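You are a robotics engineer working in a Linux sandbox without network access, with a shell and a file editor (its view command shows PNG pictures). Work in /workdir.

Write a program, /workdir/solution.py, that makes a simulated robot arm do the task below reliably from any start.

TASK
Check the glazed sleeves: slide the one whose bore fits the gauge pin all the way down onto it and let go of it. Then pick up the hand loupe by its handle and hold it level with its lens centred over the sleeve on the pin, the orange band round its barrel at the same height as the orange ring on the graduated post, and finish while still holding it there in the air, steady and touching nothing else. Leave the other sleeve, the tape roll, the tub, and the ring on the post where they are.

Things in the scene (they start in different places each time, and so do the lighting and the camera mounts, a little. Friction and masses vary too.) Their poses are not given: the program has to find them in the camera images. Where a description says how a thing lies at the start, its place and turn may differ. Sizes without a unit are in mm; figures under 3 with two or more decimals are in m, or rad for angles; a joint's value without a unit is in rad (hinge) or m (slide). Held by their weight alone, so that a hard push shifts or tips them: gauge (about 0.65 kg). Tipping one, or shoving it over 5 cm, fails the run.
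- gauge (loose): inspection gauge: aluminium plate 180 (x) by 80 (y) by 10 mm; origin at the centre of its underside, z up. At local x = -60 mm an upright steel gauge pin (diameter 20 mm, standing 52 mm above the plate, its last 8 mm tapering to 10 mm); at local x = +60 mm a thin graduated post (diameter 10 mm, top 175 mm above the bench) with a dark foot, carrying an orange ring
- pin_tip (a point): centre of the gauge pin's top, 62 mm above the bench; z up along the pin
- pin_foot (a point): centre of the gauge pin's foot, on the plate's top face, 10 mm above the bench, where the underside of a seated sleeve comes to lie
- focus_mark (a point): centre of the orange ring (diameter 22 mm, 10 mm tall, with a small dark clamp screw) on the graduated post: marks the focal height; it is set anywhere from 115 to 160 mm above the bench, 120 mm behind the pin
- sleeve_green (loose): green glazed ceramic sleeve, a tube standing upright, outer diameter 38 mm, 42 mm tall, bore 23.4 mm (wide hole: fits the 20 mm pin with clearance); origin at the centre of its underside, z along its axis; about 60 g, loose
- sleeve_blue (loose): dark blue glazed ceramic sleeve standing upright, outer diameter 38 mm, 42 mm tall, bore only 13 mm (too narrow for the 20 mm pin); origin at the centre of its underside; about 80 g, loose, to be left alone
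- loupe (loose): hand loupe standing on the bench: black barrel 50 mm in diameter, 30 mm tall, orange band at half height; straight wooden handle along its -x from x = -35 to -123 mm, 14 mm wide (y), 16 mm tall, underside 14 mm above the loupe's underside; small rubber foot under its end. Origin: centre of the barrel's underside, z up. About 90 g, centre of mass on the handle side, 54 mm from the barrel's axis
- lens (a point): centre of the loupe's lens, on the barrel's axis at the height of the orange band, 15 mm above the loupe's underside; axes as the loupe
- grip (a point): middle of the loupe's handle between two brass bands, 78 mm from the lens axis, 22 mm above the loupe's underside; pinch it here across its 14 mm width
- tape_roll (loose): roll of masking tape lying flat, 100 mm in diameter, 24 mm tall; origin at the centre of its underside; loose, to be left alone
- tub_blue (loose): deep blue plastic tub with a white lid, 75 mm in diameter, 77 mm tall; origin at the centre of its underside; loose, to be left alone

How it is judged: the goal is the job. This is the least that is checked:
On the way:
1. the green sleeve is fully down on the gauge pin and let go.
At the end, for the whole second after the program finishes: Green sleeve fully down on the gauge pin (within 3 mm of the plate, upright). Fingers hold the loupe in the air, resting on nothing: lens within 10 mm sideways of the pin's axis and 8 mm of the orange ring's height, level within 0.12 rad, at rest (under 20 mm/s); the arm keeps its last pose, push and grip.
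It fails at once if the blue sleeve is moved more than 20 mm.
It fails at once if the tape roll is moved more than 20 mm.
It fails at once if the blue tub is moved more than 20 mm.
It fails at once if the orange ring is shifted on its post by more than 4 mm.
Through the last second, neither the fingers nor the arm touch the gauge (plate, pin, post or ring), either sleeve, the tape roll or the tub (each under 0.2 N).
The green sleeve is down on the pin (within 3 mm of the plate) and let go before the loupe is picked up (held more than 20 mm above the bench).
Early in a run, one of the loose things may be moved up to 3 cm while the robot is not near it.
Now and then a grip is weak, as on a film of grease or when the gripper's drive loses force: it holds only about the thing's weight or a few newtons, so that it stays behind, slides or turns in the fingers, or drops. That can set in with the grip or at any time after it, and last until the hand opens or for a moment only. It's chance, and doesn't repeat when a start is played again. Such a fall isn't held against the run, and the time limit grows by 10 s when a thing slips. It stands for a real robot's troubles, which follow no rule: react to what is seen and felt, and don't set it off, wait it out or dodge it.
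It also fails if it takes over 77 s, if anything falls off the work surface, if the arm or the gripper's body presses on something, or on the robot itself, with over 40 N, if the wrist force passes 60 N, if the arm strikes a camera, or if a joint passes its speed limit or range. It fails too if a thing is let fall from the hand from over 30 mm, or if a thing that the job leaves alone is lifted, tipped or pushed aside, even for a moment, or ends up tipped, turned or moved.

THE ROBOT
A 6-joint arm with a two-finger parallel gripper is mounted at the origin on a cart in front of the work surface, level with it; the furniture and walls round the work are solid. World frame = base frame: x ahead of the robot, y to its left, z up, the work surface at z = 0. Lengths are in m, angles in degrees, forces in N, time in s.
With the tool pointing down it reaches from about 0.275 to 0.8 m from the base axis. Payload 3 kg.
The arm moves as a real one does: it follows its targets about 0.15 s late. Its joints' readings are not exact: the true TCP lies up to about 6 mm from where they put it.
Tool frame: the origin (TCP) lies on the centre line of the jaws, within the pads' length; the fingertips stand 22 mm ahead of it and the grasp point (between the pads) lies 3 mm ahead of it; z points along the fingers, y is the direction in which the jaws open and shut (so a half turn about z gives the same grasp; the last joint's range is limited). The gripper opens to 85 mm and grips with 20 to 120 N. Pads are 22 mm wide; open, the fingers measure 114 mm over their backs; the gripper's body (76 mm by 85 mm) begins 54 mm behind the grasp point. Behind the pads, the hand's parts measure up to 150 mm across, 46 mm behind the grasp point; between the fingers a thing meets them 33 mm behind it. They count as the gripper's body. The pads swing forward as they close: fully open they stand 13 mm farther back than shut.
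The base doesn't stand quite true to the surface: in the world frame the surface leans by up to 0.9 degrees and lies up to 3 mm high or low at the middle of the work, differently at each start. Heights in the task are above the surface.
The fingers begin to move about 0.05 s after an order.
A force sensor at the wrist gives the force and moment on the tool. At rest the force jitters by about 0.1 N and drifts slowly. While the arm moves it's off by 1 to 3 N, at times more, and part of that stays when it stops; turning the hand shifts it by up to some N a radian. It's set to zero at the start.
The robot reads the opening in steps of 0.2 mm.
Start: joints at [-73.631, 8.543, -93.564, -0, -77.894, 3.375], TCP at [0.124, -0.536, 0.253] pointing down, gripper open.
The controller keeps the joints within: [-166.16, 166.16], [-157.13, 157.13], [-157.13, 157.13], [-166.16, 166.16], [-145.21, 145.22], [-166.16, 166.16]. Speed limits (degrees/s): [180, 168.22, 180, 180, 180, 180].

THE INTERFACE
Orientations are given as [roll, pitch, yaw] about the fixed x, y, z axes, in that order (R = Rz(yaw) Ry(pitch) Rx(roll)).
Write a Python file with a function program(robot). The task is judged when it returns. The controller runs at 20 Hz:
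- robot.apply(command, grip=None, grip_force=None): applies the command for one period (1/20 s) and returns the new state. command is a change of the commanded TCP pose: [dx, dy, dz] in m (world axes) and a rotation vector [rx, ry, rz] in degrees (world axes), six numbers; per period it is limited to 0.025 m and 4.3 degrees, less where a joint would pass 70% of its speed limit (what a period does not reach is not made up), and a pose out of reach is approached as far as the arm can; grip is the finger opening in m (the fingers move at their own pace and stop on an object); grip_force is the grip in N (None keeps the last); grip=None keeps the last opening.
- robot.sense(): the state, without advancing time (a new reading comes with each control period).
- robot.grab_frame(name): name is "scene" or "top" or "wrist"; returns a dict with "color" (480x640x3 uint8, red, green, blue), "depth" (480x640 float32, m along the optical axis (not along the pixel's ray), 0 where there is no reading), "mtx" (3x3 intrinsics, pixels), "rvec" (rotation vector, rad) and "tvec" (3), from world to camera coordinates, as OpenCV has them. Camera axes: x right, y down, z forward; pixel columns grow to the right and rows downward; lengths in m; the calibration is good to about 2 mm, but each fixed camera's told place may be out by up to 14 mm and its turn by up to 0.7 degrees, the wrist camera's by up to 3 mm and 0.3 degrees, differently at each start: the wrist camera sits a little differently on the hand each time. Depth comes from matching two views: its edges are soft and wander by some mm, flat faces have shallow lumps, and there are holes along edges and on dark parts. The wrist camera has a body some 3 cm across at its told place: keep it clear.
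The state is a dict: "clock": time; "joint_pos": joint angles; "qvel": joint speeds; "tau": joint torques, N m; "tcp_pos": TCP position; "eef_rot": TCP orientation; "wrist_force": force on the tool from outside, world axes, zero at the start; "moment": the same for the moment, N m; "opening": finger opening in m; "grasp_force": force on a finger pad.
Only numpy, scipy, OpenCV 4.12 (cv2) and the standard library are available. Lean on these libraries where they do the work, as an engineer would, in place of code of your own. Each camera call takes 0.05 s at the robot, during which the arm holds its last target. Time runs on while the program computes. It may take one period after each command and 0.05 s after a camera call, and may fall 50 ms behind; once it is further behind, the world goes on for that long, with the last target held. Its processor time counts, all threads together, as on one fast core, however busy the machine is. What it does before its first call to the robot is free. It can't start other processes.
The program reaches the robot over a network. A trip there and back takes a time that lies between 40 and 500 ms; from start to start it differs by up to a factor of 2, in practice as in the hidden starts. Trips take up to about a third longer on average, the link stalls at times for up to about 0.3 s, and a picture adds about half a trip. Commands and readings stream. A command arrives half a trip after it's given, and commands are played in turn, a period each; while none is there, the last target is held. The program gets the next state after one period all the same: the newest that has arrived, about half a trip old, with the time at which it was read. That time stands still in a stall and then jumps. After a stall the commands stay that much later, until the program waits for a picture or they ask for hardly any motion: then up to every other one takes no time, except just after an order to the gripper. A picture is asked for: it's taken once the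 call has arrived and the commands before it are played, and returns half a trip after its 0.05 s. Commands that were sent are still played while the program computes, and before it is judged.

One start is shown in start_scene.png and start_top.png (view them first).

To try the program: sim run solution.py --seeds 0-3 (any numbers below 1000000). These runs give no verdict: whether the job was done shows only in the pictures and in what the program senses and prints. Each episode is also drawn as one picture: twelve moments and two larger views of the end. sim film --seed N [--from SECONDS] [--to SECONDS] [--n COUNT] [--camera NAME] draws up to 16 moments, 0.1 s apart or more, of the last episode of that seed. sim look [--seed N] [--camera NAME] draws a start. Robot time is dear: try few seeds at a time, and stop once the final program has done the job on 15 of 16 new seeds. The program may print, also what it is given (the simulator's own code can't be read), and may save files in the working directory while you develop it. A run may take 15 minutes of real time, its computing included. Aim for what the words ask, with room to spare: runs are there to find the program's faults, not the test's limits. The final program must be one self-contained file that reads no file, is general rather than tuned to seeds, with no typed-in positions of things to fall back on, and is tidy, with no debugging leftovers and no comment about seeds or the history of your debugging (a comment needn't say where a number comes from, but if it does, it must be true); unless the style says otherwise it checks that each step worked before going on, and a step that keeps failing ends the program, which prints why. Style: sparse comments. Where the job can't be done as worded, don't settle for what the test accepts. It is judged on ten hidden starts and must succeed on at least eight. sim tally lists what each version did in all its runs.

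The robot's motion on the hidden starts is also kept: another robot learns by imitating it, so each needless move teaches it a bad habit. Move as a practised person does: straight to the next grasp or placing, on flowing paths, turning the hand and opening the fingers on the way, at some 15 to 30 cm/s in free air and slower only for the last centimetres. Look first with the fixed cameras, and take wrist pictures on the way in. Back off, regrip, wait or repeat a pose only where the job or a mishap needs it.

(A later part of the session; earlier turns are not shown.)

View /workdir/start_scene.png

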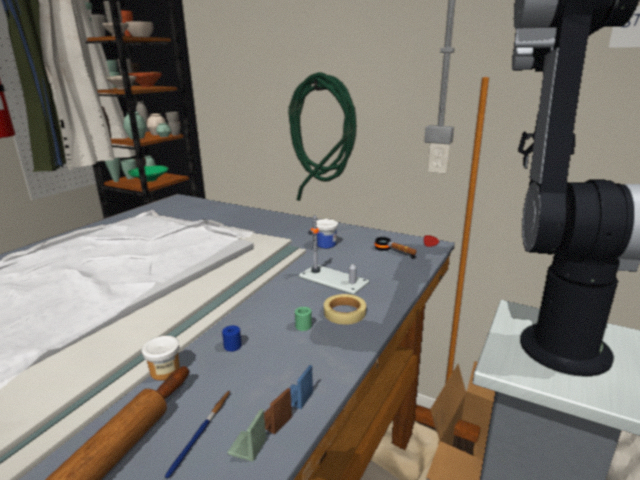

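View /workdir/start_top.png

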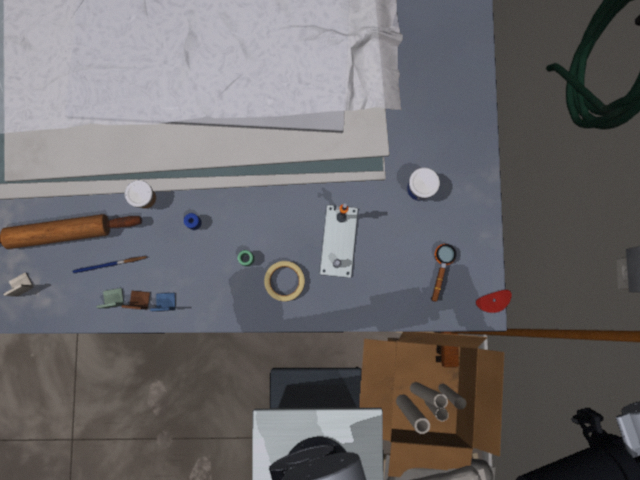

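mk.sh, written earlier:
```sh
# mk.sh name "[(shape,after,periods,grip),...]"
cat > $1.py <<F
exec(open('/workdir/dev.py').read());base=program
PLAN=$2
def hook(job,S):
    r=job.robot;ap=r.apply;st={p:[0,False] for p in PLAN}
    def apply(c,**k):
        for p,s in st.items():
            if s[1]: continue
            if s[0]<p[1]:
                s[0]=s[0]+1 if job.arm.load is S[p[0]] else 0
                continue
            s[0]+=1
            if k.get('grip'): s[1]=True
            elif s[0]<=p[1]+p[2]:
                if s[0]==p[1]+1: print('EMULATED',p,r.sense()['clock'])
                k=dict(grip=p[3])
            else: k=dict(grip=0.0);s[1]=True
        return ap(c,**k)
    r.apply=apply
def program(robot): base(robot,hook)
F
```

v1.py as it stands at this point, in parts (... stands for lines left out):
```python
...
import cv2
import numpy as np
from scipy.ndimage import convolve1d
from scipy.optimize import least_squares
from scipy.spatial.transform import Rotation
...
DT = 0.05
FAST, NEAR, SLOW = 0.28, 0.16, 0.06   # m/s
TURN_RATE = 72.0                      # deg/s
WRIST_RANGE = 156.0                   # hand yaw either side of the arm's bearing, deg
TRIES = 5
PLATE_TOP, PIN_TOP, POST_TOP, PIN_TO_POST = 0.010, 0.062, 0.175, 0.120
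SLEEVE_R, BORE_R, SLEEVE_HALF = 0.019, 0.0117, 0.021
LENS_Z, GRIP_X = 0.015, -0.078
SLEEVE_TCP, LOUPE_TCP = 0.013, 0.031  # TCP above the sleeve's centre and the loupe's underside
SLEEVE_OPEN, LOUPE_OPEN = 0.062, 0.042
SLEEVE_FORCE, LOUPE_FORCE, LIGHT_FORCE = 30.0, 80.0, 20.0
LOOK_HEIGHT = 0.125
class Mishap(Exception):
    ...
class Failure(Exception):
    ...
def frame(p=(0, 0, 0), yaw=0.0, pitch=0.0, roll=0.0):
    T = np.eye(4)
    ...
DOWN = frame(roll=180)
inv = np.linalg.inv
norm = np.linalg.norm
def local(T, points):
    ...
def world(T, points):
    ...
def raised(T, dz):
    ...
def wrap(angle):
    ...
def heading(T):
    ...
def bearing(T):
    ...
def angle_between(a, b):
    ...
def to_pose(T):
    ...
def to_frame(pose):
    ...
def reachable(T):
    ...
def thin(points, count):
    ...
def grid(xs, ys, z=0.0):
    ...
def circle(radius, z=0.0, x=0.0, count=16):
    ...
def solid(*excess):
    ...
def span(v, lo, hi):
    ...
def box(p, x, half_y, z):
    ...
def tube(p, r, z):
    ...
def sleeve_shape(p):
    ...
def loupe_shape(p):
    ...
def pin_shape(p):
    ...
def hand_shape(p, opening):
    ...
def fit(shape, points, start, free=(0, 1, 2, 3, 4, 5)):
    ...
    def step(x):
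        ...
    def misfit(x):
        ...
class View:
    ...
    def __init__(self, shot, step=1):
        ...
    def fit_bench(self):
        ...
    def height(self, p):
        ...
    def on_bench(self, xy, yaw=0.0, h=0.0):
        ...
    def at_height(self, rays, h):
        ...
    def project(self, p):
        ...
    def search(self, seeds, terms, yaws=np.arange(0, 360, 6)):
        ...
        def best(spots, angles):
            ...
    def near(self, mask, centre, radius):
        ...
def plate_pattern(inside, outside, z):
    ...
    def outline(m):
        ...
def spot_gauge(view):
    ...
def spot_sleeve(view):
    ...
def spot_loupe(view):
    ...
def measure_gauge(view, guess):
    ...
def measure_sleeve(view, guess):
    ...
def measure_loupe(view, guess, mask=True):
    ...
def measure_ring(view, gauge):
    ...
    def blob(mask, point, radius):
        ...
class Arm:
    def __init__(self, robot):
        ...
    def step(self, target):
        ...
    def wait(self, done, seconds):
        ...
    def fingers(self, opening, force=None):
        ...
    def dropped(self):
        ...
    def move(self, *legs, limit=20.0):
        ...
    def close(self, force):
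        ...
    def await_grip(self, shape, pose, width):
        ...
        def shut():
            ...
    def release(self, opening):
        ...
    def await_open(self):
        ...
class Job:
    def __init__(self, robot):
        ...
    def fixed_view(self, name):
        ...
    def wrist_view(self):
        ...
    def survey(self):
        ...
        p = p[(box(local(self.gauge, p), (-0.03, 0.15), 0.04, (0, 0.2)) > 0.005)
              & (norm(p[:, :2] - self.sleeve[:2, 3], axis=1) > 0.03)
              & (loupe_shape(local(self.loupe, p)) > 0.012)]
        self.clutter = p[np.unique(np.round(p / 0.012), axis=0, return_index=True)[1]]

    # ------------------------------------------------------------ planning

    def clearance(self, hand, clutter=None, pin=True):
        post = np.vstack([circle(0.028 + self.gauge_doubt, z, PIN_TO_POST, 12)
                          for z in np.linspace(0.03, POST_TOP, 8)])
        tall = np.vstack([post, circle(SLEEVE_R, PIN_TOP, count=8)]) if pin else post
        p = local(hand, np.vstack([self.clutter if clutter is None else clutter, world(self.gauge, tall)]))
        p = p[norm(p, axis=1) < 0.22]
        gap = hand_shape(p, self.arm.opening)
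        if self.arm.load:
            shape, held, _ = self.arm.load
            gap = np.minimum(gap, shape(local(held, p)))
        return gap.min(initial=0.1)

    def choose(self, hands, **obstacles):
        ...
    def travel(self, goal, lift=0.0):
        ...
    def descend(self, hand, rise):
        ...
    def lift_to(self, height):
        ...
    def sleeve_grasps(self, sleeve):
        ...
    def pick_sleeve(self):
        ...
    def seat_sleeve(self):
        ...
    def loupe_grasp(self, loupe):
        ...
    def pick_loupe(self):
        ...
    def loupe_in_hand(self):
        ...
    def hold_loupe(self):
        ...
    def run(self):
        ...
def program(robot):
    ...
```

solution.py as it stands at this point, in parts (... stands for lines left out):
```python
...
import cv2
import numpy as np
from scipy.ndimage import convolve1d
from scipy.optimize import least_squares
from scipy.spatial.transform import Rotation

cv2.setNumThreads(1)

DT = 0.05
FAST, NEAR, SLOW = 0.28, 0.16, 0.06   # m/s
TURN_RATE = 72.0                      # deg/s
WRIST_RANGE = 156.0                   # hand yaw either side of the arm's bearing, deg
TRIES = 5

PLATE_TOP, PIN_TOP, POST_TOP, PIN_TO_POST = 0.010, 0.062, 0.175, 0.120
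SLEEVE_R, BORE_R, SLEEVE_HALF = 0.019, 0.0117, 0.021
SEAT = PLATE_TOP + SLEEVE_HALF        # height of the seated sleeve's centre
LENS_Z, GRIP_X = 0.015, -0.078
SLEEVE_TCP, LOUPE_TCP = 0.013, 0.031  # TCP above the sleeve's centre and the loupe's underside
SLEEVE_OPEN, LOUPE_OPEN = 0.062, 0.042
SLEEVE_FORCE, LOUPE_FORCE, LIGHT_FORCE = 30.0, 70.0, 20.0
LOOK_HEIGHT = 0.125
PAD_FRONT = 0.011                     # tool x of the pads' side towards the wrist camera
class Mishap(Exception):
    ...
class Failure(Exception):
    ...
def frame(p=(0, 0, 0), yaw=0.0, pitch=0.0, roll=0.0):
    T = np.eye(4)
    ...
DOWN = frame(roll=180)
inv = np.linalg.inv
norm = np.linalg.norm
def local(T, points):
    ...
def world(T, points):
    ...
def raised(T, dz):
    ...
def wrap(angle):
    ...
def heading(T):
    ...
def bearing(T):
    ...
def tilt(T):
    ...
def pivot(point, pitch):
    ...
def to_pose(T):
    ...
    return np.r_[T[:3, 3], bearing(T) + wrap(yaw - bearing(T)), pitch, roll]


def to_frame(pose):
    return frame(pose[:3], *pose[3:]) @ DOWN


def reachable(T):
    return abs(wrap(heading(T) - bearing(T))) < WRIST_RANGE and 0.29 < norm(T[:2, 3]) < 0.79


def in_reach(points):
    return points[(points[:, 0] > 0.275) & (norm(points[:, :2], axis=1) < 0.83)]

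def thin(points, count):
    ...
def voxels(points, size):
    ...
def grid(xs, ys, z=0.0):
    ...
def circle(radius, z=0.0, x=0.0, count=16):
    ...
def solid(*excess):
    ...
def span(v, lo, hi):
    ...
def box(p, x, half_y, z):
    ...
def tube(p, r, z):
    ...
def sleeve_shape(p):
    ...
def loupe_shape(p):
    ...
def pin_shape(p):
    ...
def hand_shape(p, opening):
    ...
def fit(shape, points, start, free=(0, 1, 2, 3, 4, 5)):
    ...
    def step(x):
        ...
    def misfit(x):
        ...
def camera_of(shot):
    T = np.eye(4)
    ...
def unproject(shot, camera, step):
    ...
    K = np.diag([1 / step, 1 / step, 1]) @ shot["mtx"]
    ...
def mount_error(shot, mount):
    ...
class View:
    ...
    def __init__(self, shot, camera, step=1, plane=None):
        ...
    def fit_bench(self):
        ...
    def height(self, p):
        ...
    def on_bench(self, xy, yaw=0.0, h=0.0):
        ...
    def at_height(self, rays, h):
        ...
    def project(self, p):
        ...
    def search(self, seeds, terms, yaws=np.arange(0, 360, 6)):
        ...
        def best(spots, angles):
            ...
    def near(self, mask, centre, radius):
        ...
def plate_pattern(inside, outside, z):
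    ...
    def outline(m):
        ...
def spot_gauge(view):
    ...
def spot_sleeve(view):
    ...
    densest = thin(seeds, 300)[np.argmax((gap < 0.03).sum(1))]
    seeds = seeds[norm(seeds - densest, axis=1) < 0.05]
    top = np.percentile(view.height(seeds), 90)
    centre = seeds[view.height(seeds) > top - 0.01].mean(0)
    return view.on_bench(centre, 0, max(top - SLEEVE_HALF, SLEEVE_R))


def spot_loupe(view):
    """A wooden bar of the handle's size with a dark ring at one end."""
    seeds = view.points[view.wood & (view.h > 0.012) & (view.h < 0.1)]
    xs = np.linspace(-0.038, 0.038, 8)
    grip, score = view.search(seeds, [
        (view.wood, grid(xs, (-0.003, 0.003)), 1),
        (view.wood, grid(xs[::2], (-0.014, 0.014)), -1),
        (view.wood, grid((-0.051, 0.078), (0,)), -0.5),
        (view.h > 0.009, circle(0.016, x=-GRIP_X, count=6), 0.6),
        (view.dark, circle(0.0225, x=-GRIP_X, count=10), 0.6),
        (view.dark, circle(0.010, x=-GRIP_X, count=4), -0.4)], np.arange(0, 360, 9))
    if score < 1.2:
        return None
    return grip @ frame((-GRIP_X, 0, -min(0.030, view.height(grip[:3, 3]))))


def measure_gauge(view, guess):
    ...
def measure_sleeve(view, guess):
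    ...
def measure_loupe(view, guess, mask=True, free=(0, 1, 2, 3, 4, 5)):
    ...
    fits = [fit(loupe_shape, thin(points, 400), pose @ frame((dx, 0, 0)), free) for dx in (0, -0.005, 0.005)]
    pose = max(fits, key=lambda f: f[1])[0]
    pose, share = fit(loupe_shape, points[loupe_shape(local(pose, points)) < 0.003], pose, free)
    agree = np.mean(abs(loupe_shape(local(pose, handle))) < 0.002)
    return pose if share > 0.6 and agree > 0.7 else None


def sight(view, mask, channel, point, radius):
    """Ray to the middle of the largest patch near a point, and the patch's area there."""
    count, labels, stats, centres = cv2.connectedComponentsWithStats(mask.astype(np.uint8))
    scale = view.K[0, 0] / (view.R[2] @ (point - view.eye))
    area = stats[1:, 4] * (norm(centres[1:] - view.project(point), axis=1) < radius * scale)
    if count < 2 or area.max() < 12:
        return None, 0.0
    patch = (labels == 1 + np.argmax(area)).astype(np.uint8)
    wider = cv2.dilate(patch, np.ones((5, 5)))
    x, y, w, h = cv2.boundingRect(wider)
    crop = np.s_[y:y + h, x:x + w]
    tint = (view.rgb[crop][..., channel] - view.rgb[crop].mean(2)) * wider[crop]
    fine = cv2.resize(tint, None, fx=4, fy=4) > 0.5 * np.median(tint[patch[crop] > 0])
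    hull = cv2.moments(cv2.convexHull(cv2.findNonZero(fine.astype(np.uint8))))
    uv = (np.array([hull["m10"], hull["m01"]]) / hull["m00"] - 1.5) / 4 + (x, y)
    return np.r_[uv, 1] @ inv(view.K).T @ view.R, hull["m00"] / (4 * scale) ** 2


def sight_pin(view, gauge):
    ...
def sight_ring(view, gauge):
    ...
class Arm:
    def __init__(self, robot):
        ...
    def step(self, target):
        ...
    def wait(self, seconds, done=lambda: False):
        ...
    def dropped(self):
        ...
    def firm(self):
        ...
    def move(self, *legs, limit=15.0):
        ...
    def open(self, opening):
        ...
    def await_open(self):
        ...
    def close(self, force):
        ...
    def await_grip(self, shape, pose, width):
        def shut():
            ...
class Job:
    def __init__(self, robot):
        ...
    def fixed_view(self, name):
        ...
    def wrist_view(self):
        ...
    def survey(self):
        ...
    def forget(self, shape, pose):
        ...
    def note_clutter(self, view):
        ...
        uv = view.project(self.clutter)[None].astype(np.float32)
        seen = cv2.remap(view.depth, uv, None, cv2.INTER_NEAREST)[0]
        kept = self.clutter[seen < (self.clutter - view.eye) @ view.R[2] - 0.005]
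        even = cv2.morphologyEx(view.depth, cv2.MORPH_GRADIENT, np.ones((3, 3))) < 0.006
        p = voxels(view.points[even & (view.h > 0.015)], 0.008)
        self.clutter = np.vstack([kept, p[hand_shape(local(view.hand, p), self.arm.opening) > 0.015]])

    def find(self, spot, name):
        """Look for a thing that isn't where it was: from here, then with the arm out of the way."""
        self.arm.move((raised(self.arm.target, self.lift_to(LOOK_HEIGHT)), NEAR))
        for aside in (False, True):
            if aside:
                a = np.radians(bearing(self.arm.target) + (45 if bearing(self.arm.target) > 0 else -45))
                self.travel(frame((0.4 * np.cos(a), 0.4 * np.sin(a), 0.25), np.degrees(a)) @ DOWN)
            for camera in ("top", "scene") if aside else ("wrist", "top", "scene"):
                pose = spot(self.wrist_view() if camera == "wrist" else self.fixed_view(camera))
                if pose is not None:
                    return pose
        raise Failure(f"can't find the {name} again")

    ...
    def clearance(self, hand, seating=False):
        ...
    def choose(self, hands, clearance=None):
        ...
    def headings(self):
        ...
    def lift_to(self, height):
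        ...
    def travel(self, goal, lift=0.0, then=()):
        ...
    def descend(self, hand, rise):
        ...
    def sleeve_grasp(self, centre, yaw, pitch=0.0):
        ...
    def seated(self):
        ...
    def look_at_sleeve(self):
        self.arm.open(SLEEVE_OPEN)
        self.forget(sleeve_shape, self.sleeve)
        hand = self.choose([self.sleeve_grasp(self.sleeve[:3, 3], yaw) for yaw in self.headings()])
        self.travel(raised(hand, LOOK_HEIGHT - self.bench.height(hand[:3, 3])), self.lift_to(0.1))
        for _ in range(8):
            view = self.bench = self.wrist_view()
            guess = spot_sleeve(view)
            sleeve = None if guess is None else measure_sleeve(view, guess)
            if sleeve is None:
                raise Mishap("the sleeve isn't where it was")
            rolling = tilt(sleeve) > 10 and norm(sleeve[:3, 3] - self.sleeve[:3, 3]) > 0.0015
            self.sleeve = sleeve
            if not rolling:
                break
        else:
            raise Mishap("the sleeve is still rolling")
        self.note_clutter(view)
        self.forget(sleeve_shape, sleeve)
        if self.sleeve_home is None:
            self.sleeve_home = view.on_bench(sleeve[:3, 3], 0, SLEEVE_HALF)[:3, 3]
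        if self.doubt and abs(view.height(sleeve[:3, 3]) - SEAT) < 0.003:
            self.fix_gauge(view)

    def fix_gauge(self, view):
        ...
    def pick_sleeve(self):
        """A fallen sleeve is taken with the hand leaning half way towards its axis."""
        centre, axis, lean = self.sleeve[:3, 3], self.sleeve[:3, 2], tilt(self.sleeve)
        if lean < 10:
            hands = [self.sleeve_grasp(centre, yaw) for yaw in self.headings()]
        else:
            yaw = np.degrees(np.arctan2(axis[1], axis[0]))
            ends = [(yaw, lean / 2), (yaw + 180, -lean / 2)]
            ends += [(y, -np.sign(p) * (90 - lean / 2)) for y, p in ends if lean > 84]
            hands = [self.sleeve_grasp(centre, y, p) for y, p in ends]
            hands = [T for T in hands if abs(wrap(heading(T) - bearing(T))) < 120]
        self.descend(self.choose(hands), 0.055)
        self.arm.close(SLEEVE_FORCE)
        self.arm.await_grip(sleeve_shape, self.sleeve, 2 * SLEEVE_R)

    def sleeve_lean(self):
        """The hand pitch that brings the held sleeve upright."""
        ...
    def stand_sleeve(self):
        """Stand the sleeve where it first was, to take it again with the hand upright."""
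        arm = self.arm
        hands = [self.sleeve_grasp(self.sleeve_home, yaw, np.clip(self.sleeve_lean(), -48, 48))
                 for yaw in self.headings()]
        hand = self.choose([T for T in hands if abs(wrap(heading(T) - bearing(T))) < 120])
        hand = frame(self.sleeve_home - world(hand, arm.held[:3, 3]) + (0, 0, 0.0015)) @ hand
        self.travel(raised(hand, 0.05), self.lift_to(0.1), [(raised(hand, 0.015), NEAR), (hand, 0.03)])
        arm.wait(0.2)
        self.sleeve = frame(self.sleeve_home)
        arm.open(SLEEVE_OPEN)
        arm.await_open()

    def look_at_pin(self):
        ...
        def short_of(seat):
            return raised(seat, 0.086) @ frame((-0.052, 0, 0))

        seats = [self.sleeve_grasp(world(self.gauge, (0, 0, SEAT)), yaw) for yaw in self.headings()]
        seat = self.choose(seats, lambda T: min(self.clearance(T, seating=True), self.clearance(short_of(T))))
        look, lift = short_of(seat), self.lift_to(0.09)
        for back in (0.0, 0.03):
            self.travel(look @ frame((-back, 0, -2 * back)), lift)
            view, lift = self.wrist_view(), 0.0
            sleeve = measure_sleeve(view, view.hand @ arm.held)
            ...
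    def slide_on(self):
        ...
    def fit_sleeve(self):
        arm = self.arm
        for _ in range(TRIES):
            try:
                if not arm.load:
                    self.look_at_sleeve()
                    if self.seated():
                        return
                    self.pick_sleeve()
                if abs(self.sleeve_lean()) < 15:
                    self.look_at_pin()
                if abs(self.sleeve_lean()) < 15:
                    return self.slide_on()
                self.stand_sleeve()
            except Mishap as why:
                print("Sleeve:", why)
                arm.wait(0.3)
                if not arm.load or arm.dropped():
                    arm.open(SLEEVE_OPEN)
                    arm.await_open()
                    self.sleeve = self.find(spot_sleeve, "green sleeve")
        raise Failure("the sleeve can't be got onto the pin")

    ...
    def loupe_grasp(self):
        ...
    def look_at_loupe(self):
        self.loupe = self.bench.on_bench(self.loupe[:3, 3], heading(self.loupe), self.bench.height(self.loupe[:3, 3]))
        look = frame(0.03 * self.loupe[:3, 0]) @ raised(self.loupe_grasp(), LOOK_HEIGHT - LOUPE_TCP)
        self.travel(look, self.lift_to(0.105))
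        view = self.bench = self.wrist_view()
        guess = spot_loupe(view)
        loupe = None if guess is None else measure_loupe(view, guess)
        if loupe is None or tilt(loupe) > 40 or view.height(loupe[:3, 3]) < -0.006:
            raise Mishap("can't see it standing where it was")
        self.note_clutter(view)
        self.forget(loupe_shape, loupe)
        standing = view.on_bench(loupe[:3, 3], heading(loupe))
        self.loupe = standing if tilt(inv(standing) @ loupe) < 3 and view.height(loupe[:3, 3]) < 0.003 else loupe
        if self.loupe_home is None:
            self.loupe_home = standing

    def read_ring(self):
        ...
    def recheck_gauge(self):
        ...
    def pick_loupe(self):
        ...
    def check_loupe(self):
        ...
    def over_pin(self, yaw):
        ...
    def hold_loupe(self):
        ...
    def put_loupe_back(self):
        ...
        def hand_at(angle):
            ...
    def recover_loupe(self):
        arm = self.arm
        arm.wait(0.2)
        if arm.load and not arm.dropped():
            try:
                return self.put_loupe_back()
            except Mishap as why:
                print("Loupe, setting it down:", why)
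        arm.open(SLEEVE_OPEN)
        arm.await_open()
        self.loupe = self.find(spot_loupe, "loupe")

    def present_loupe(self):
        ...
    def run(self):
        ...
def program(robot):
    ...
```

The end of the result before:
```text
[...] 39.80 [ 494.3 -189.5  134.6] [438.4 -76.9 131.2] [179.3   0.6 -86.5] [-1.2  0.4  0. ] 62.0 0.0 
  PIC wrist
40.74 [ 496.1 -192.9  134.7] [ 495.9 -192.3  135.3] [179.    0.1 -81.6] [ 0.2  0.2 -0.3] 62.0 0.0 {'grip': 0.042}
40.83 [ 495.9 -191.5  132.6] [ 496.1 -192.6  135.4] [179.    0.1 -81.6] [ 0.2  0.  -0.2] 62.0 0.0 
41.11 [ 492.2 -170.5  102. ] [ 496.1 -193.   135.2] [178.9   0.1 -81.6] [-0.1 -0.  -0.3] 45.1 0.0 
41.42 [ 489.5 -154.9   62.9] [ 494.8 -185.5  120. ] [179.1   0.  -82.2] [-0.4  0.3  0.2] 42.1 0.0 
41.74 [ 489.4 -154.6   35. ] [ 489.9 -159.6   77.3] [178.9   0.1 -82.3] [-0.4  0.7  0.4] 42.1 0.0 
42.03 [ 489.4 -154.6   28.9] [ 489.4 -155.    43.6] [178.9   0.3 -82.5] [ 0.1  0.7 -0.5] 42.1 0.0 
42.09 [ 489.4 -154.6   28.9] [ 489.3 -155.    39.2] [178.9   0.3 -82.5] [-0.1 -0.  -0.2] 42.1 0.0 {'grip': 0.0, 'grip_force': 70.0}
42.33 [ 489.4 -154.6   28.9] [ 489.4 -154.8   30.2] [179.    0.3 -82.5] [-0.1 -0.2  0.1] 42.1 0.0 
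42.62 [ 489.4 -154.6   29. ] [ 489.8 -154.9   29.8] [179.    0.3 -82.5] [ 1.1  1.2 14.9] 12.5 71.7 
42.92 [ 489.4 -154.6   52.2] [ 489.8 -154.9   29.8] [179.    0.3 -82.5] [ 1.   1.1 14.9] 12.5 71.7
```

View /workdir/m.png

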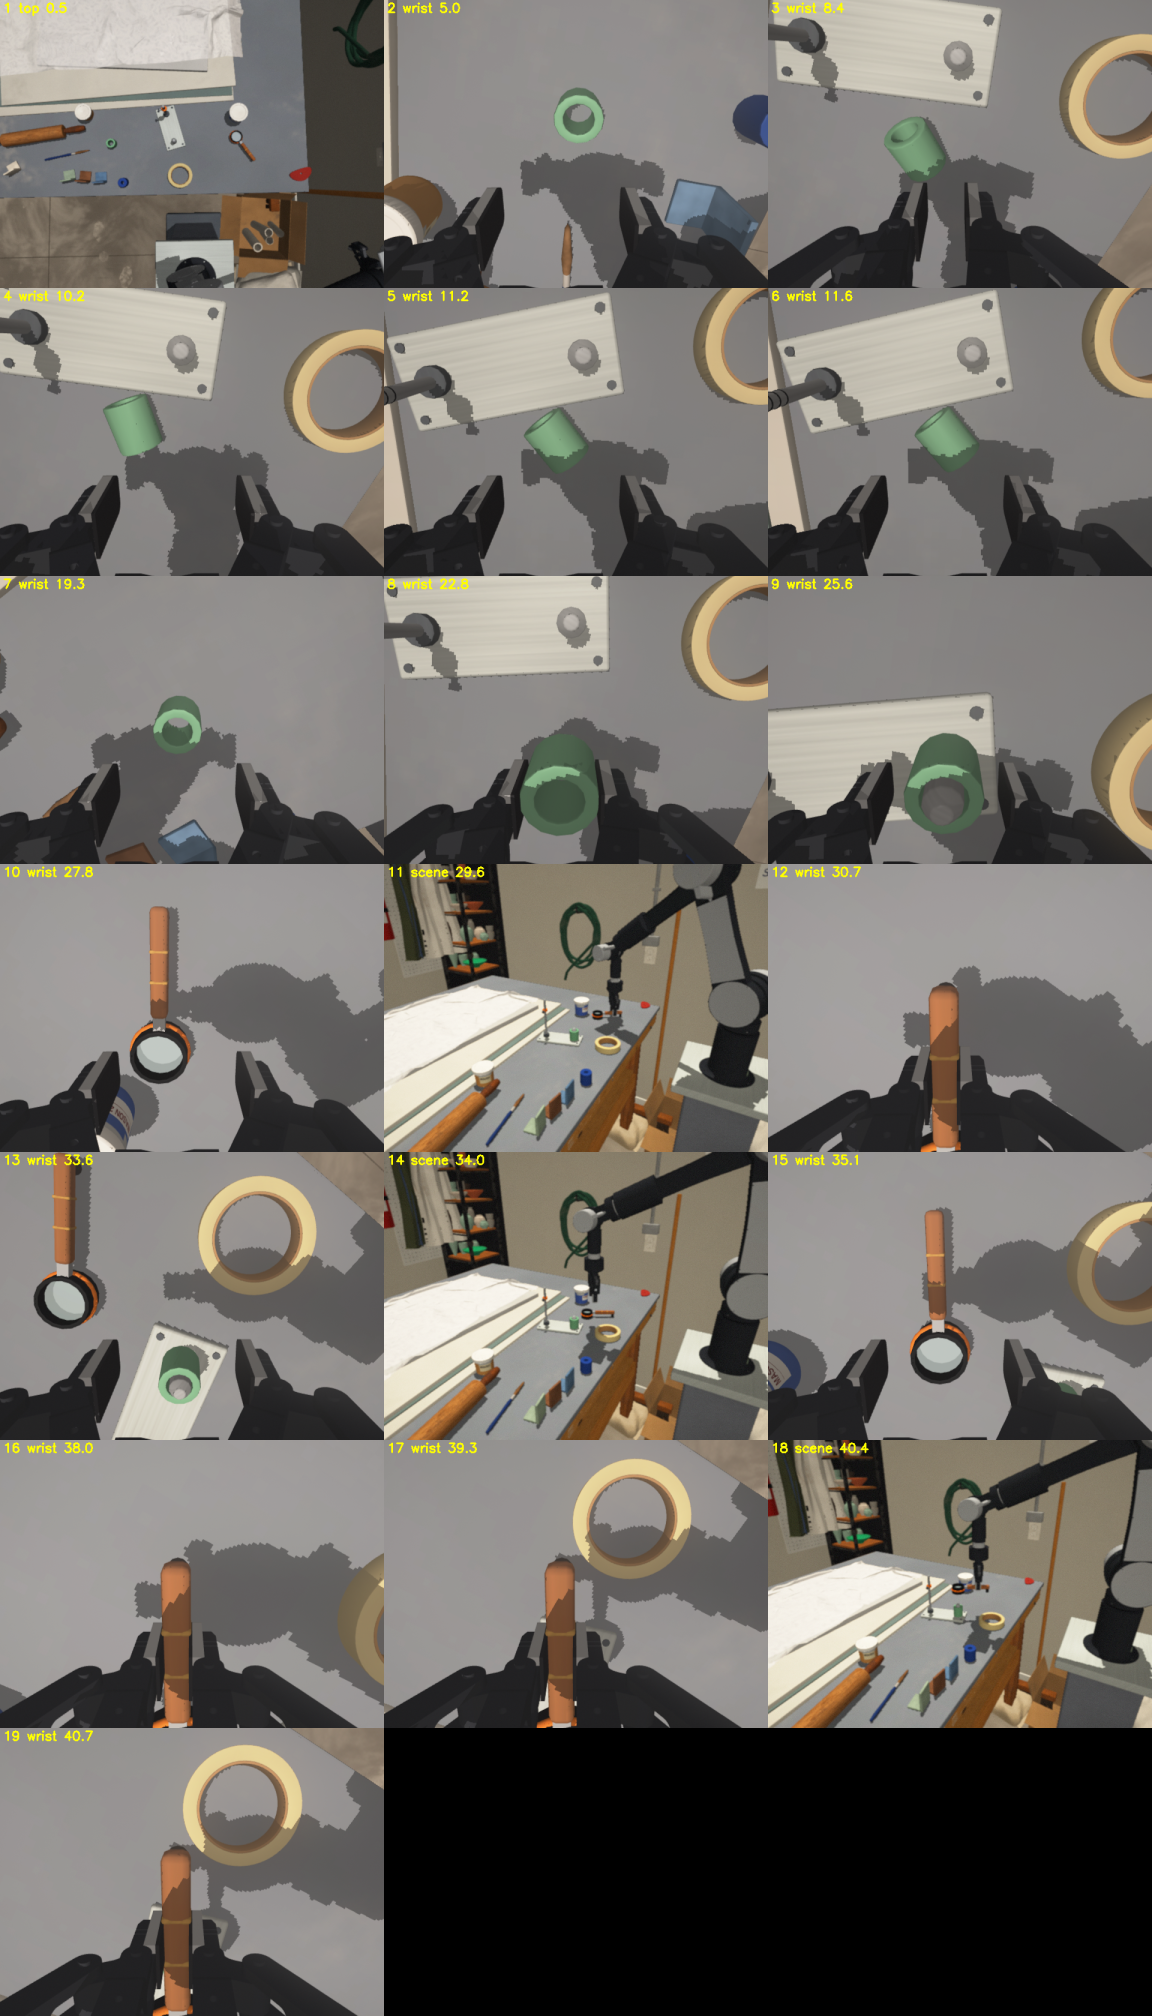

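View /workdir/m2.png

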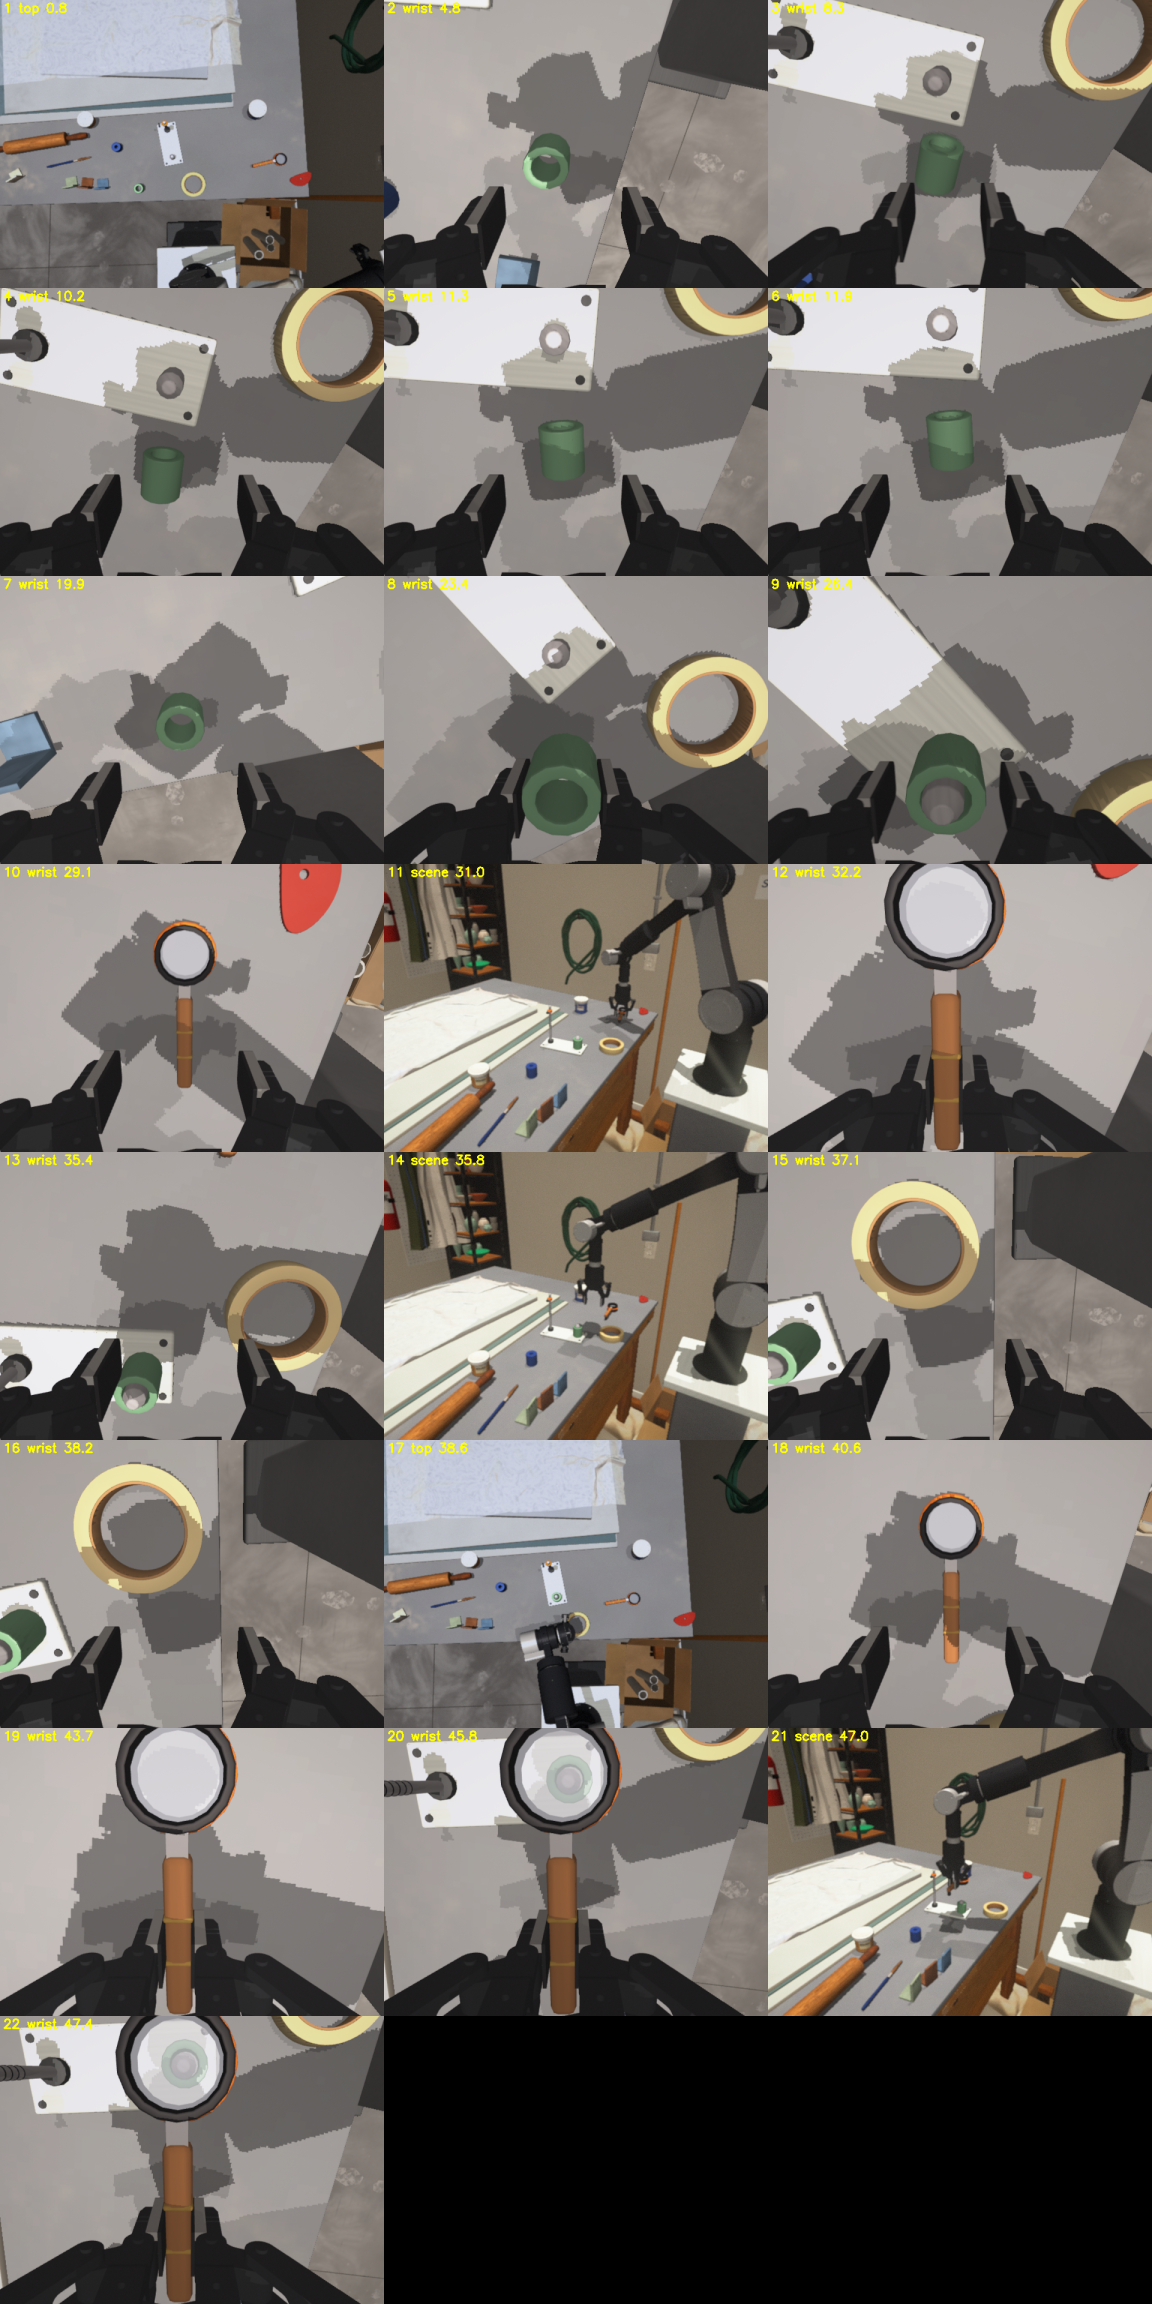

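```bash
cd /workdir; python3 - <<'E'
exec(open('ed.py').read())
rep('''def sight(view''','''def locate_sleeve(view):
    guess = spot_sleeve(view)
    return None if guess is None else measure_sleeve(view, guess)


def locate_loupe(view):
    guess = spot_loupe(view, least=1.1)
    return None if guess is None else measure_loupe(view, guess)


def sight(view''')
rep("def spot_loupe(view):","def spot_loupe(view, least=1.4):")
rep("score < 1.2:","score < least:")
rep('''            guess = spot_sleeve(view)
            sleeve = None if guess is None else measure_sleeve(view, guess)
''','''            sleeve = locate_sleeve(view)
''')
rep('''        guess = spot_loupe(view)
        loupe = None if guess is None else measure_loupe(view, guess)
''','''        loupe = locate_loupe(view)
''')
rep("def find(self, spot, name):","def find(self, locate, spot, name):")
rep('pose = spot(self.wrist_view() if camera == "wrist" else self.fixed_view(camera))','pose = locate(self.wrist_view()) if camera == "wrist" else spot(self.fixed_view(camera))')
rep('self.find(spot_sleeve,','self.find(locate_sleeve, spot_sleeve,')
rep('self.find(spot_loupe,','self.find(locate_loupe, spot_loupe,')
rep('''            yaw = np.degrees(np.arctan2(axis[1], axis[0]))
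            ends = [(yaw, lean / 2), (yaw + 180, -lean / 2)]
            ends += [(y, -np.sign(p) * (90 - lean / 2)) for y, p in ends if lean > 84]
            hands = [self.sleeve_grasp(centre, y, p) for y, p in ends]
            hands = [T for T in hands if abs(wrap(heading(T) - bearing(T))) < 120]
        self.descend(self.choose(hands), 0.055)
''','''            yaw = np.degrees(np.arctan2(axis[1], axis[0]))
            ends = [(yaw, lean)] + [(yaw + 180, 180 - lean)] * bool(lean > 84)
            if len(ends) == 2 and axis @ (centre - self.sleeve_home) < 0:
                ends.reverse()   # a sleeve falls top first, away from where it stood
            for yaw, lean in ends:
                hands = [self.sleeve_grasp(centre, yaw, lean / 2), self.sleeve_grasp(centre, yaw + 180, -lean / 2)]
                hands = [T for T in hands if reachable(T, LEANING_RANGE)]
                if any(self.clearance(T, pin=True) > 0.006 for T in hands):
                    break
        self.descend(self.choose(hands), 0.055)
'''.replace(", pin=True",""))
rep("[T for T in hands if abs(wrap(heading(T) - bearing(T))) < 120]","[T for T in hands if reachable(T, LEANING_RANGE)]")
rep("def reachable(T):\n    return abs(wrap(heading(T) - bearing(T))) < WRIST_RANGE","def reachable(T, wrist=WRIST_RANGE):\n    return abs(wrap(heading(T) - bearing(T))) < wrist")
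rep("WRIST_RANGE = 156.0                   # hand","WRIST_RANGE, LEANING_RANGE = 156, 120  # hand")
rep("+ (0, 0, 0.0015)) @ hand","+ (0, 0, 0.004)) @ hand")
rep('''            view, lift = self.wrist_view(), 0.0
''','''            view, lift = self.wrist_view(), 0.0
''')
save()
E
sh mk.sh t2 "[('sleeve_shape',2,14,.040),('loupe_shape',22,12,.0137)]"; sim run t2.py --seeds 4,9 
```

```text
seed 4: ran (27.24 s, 0.51 s of it while the program computed)
  peaks (forces smoothed over 0.04 s; joint_speed as a share of its limit): {'wrist_N': 12.49, 'joint_speed': 0.55}
  printed:
    EMULATED ('sleeve_shape', 2, 14, 0.04) 6.325
    Sleeve: can't see the sleeve in the hand
    EMULATED ('loupe_shape', 22, 12, 0.0137) 22.55
    done at 24.2333
    log 2290_401
    ring 141.1 band du -1.6 dv 1.2 tilt 0.2 | through lens dx -0.1 dy -0.1 (r 18.5) h 142.3 mount [-1.1479 -0.6635] turned 101 path 2.39
seed 9: ran (40.84 s, 0.67 s of it while the program computed)
  peaks (forces smoothed over 0.04 s; joint_speed as a share of its limit): {'wrist_N': 12.18, 'joint_speed': 0.45}
  printed:
    EMULATED ('sleeve_shape', 2, 14, 0.04) 7.225
    Sleeve: it slipped out of the fingers
    EMULATED ('loupe_shape', 22, 12, 0.0137) 26.45
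    Loupe: the grip has gone weak
    done at 37.75
    log 3203_616
    ring 125.2 band du -2.3 dv -0.6 tilt 0.3 | through lens dx -0.7 dy 0.3 (r 18.6) h 126.2 mount [-0.5397 -1.7831] turned 76 path 3.70
seed 4 drawn, picture: /workdir/pics/film_20_4.png
seed 9 drawn, picture: /workdir/pics/film_20_9.png
2 run
```

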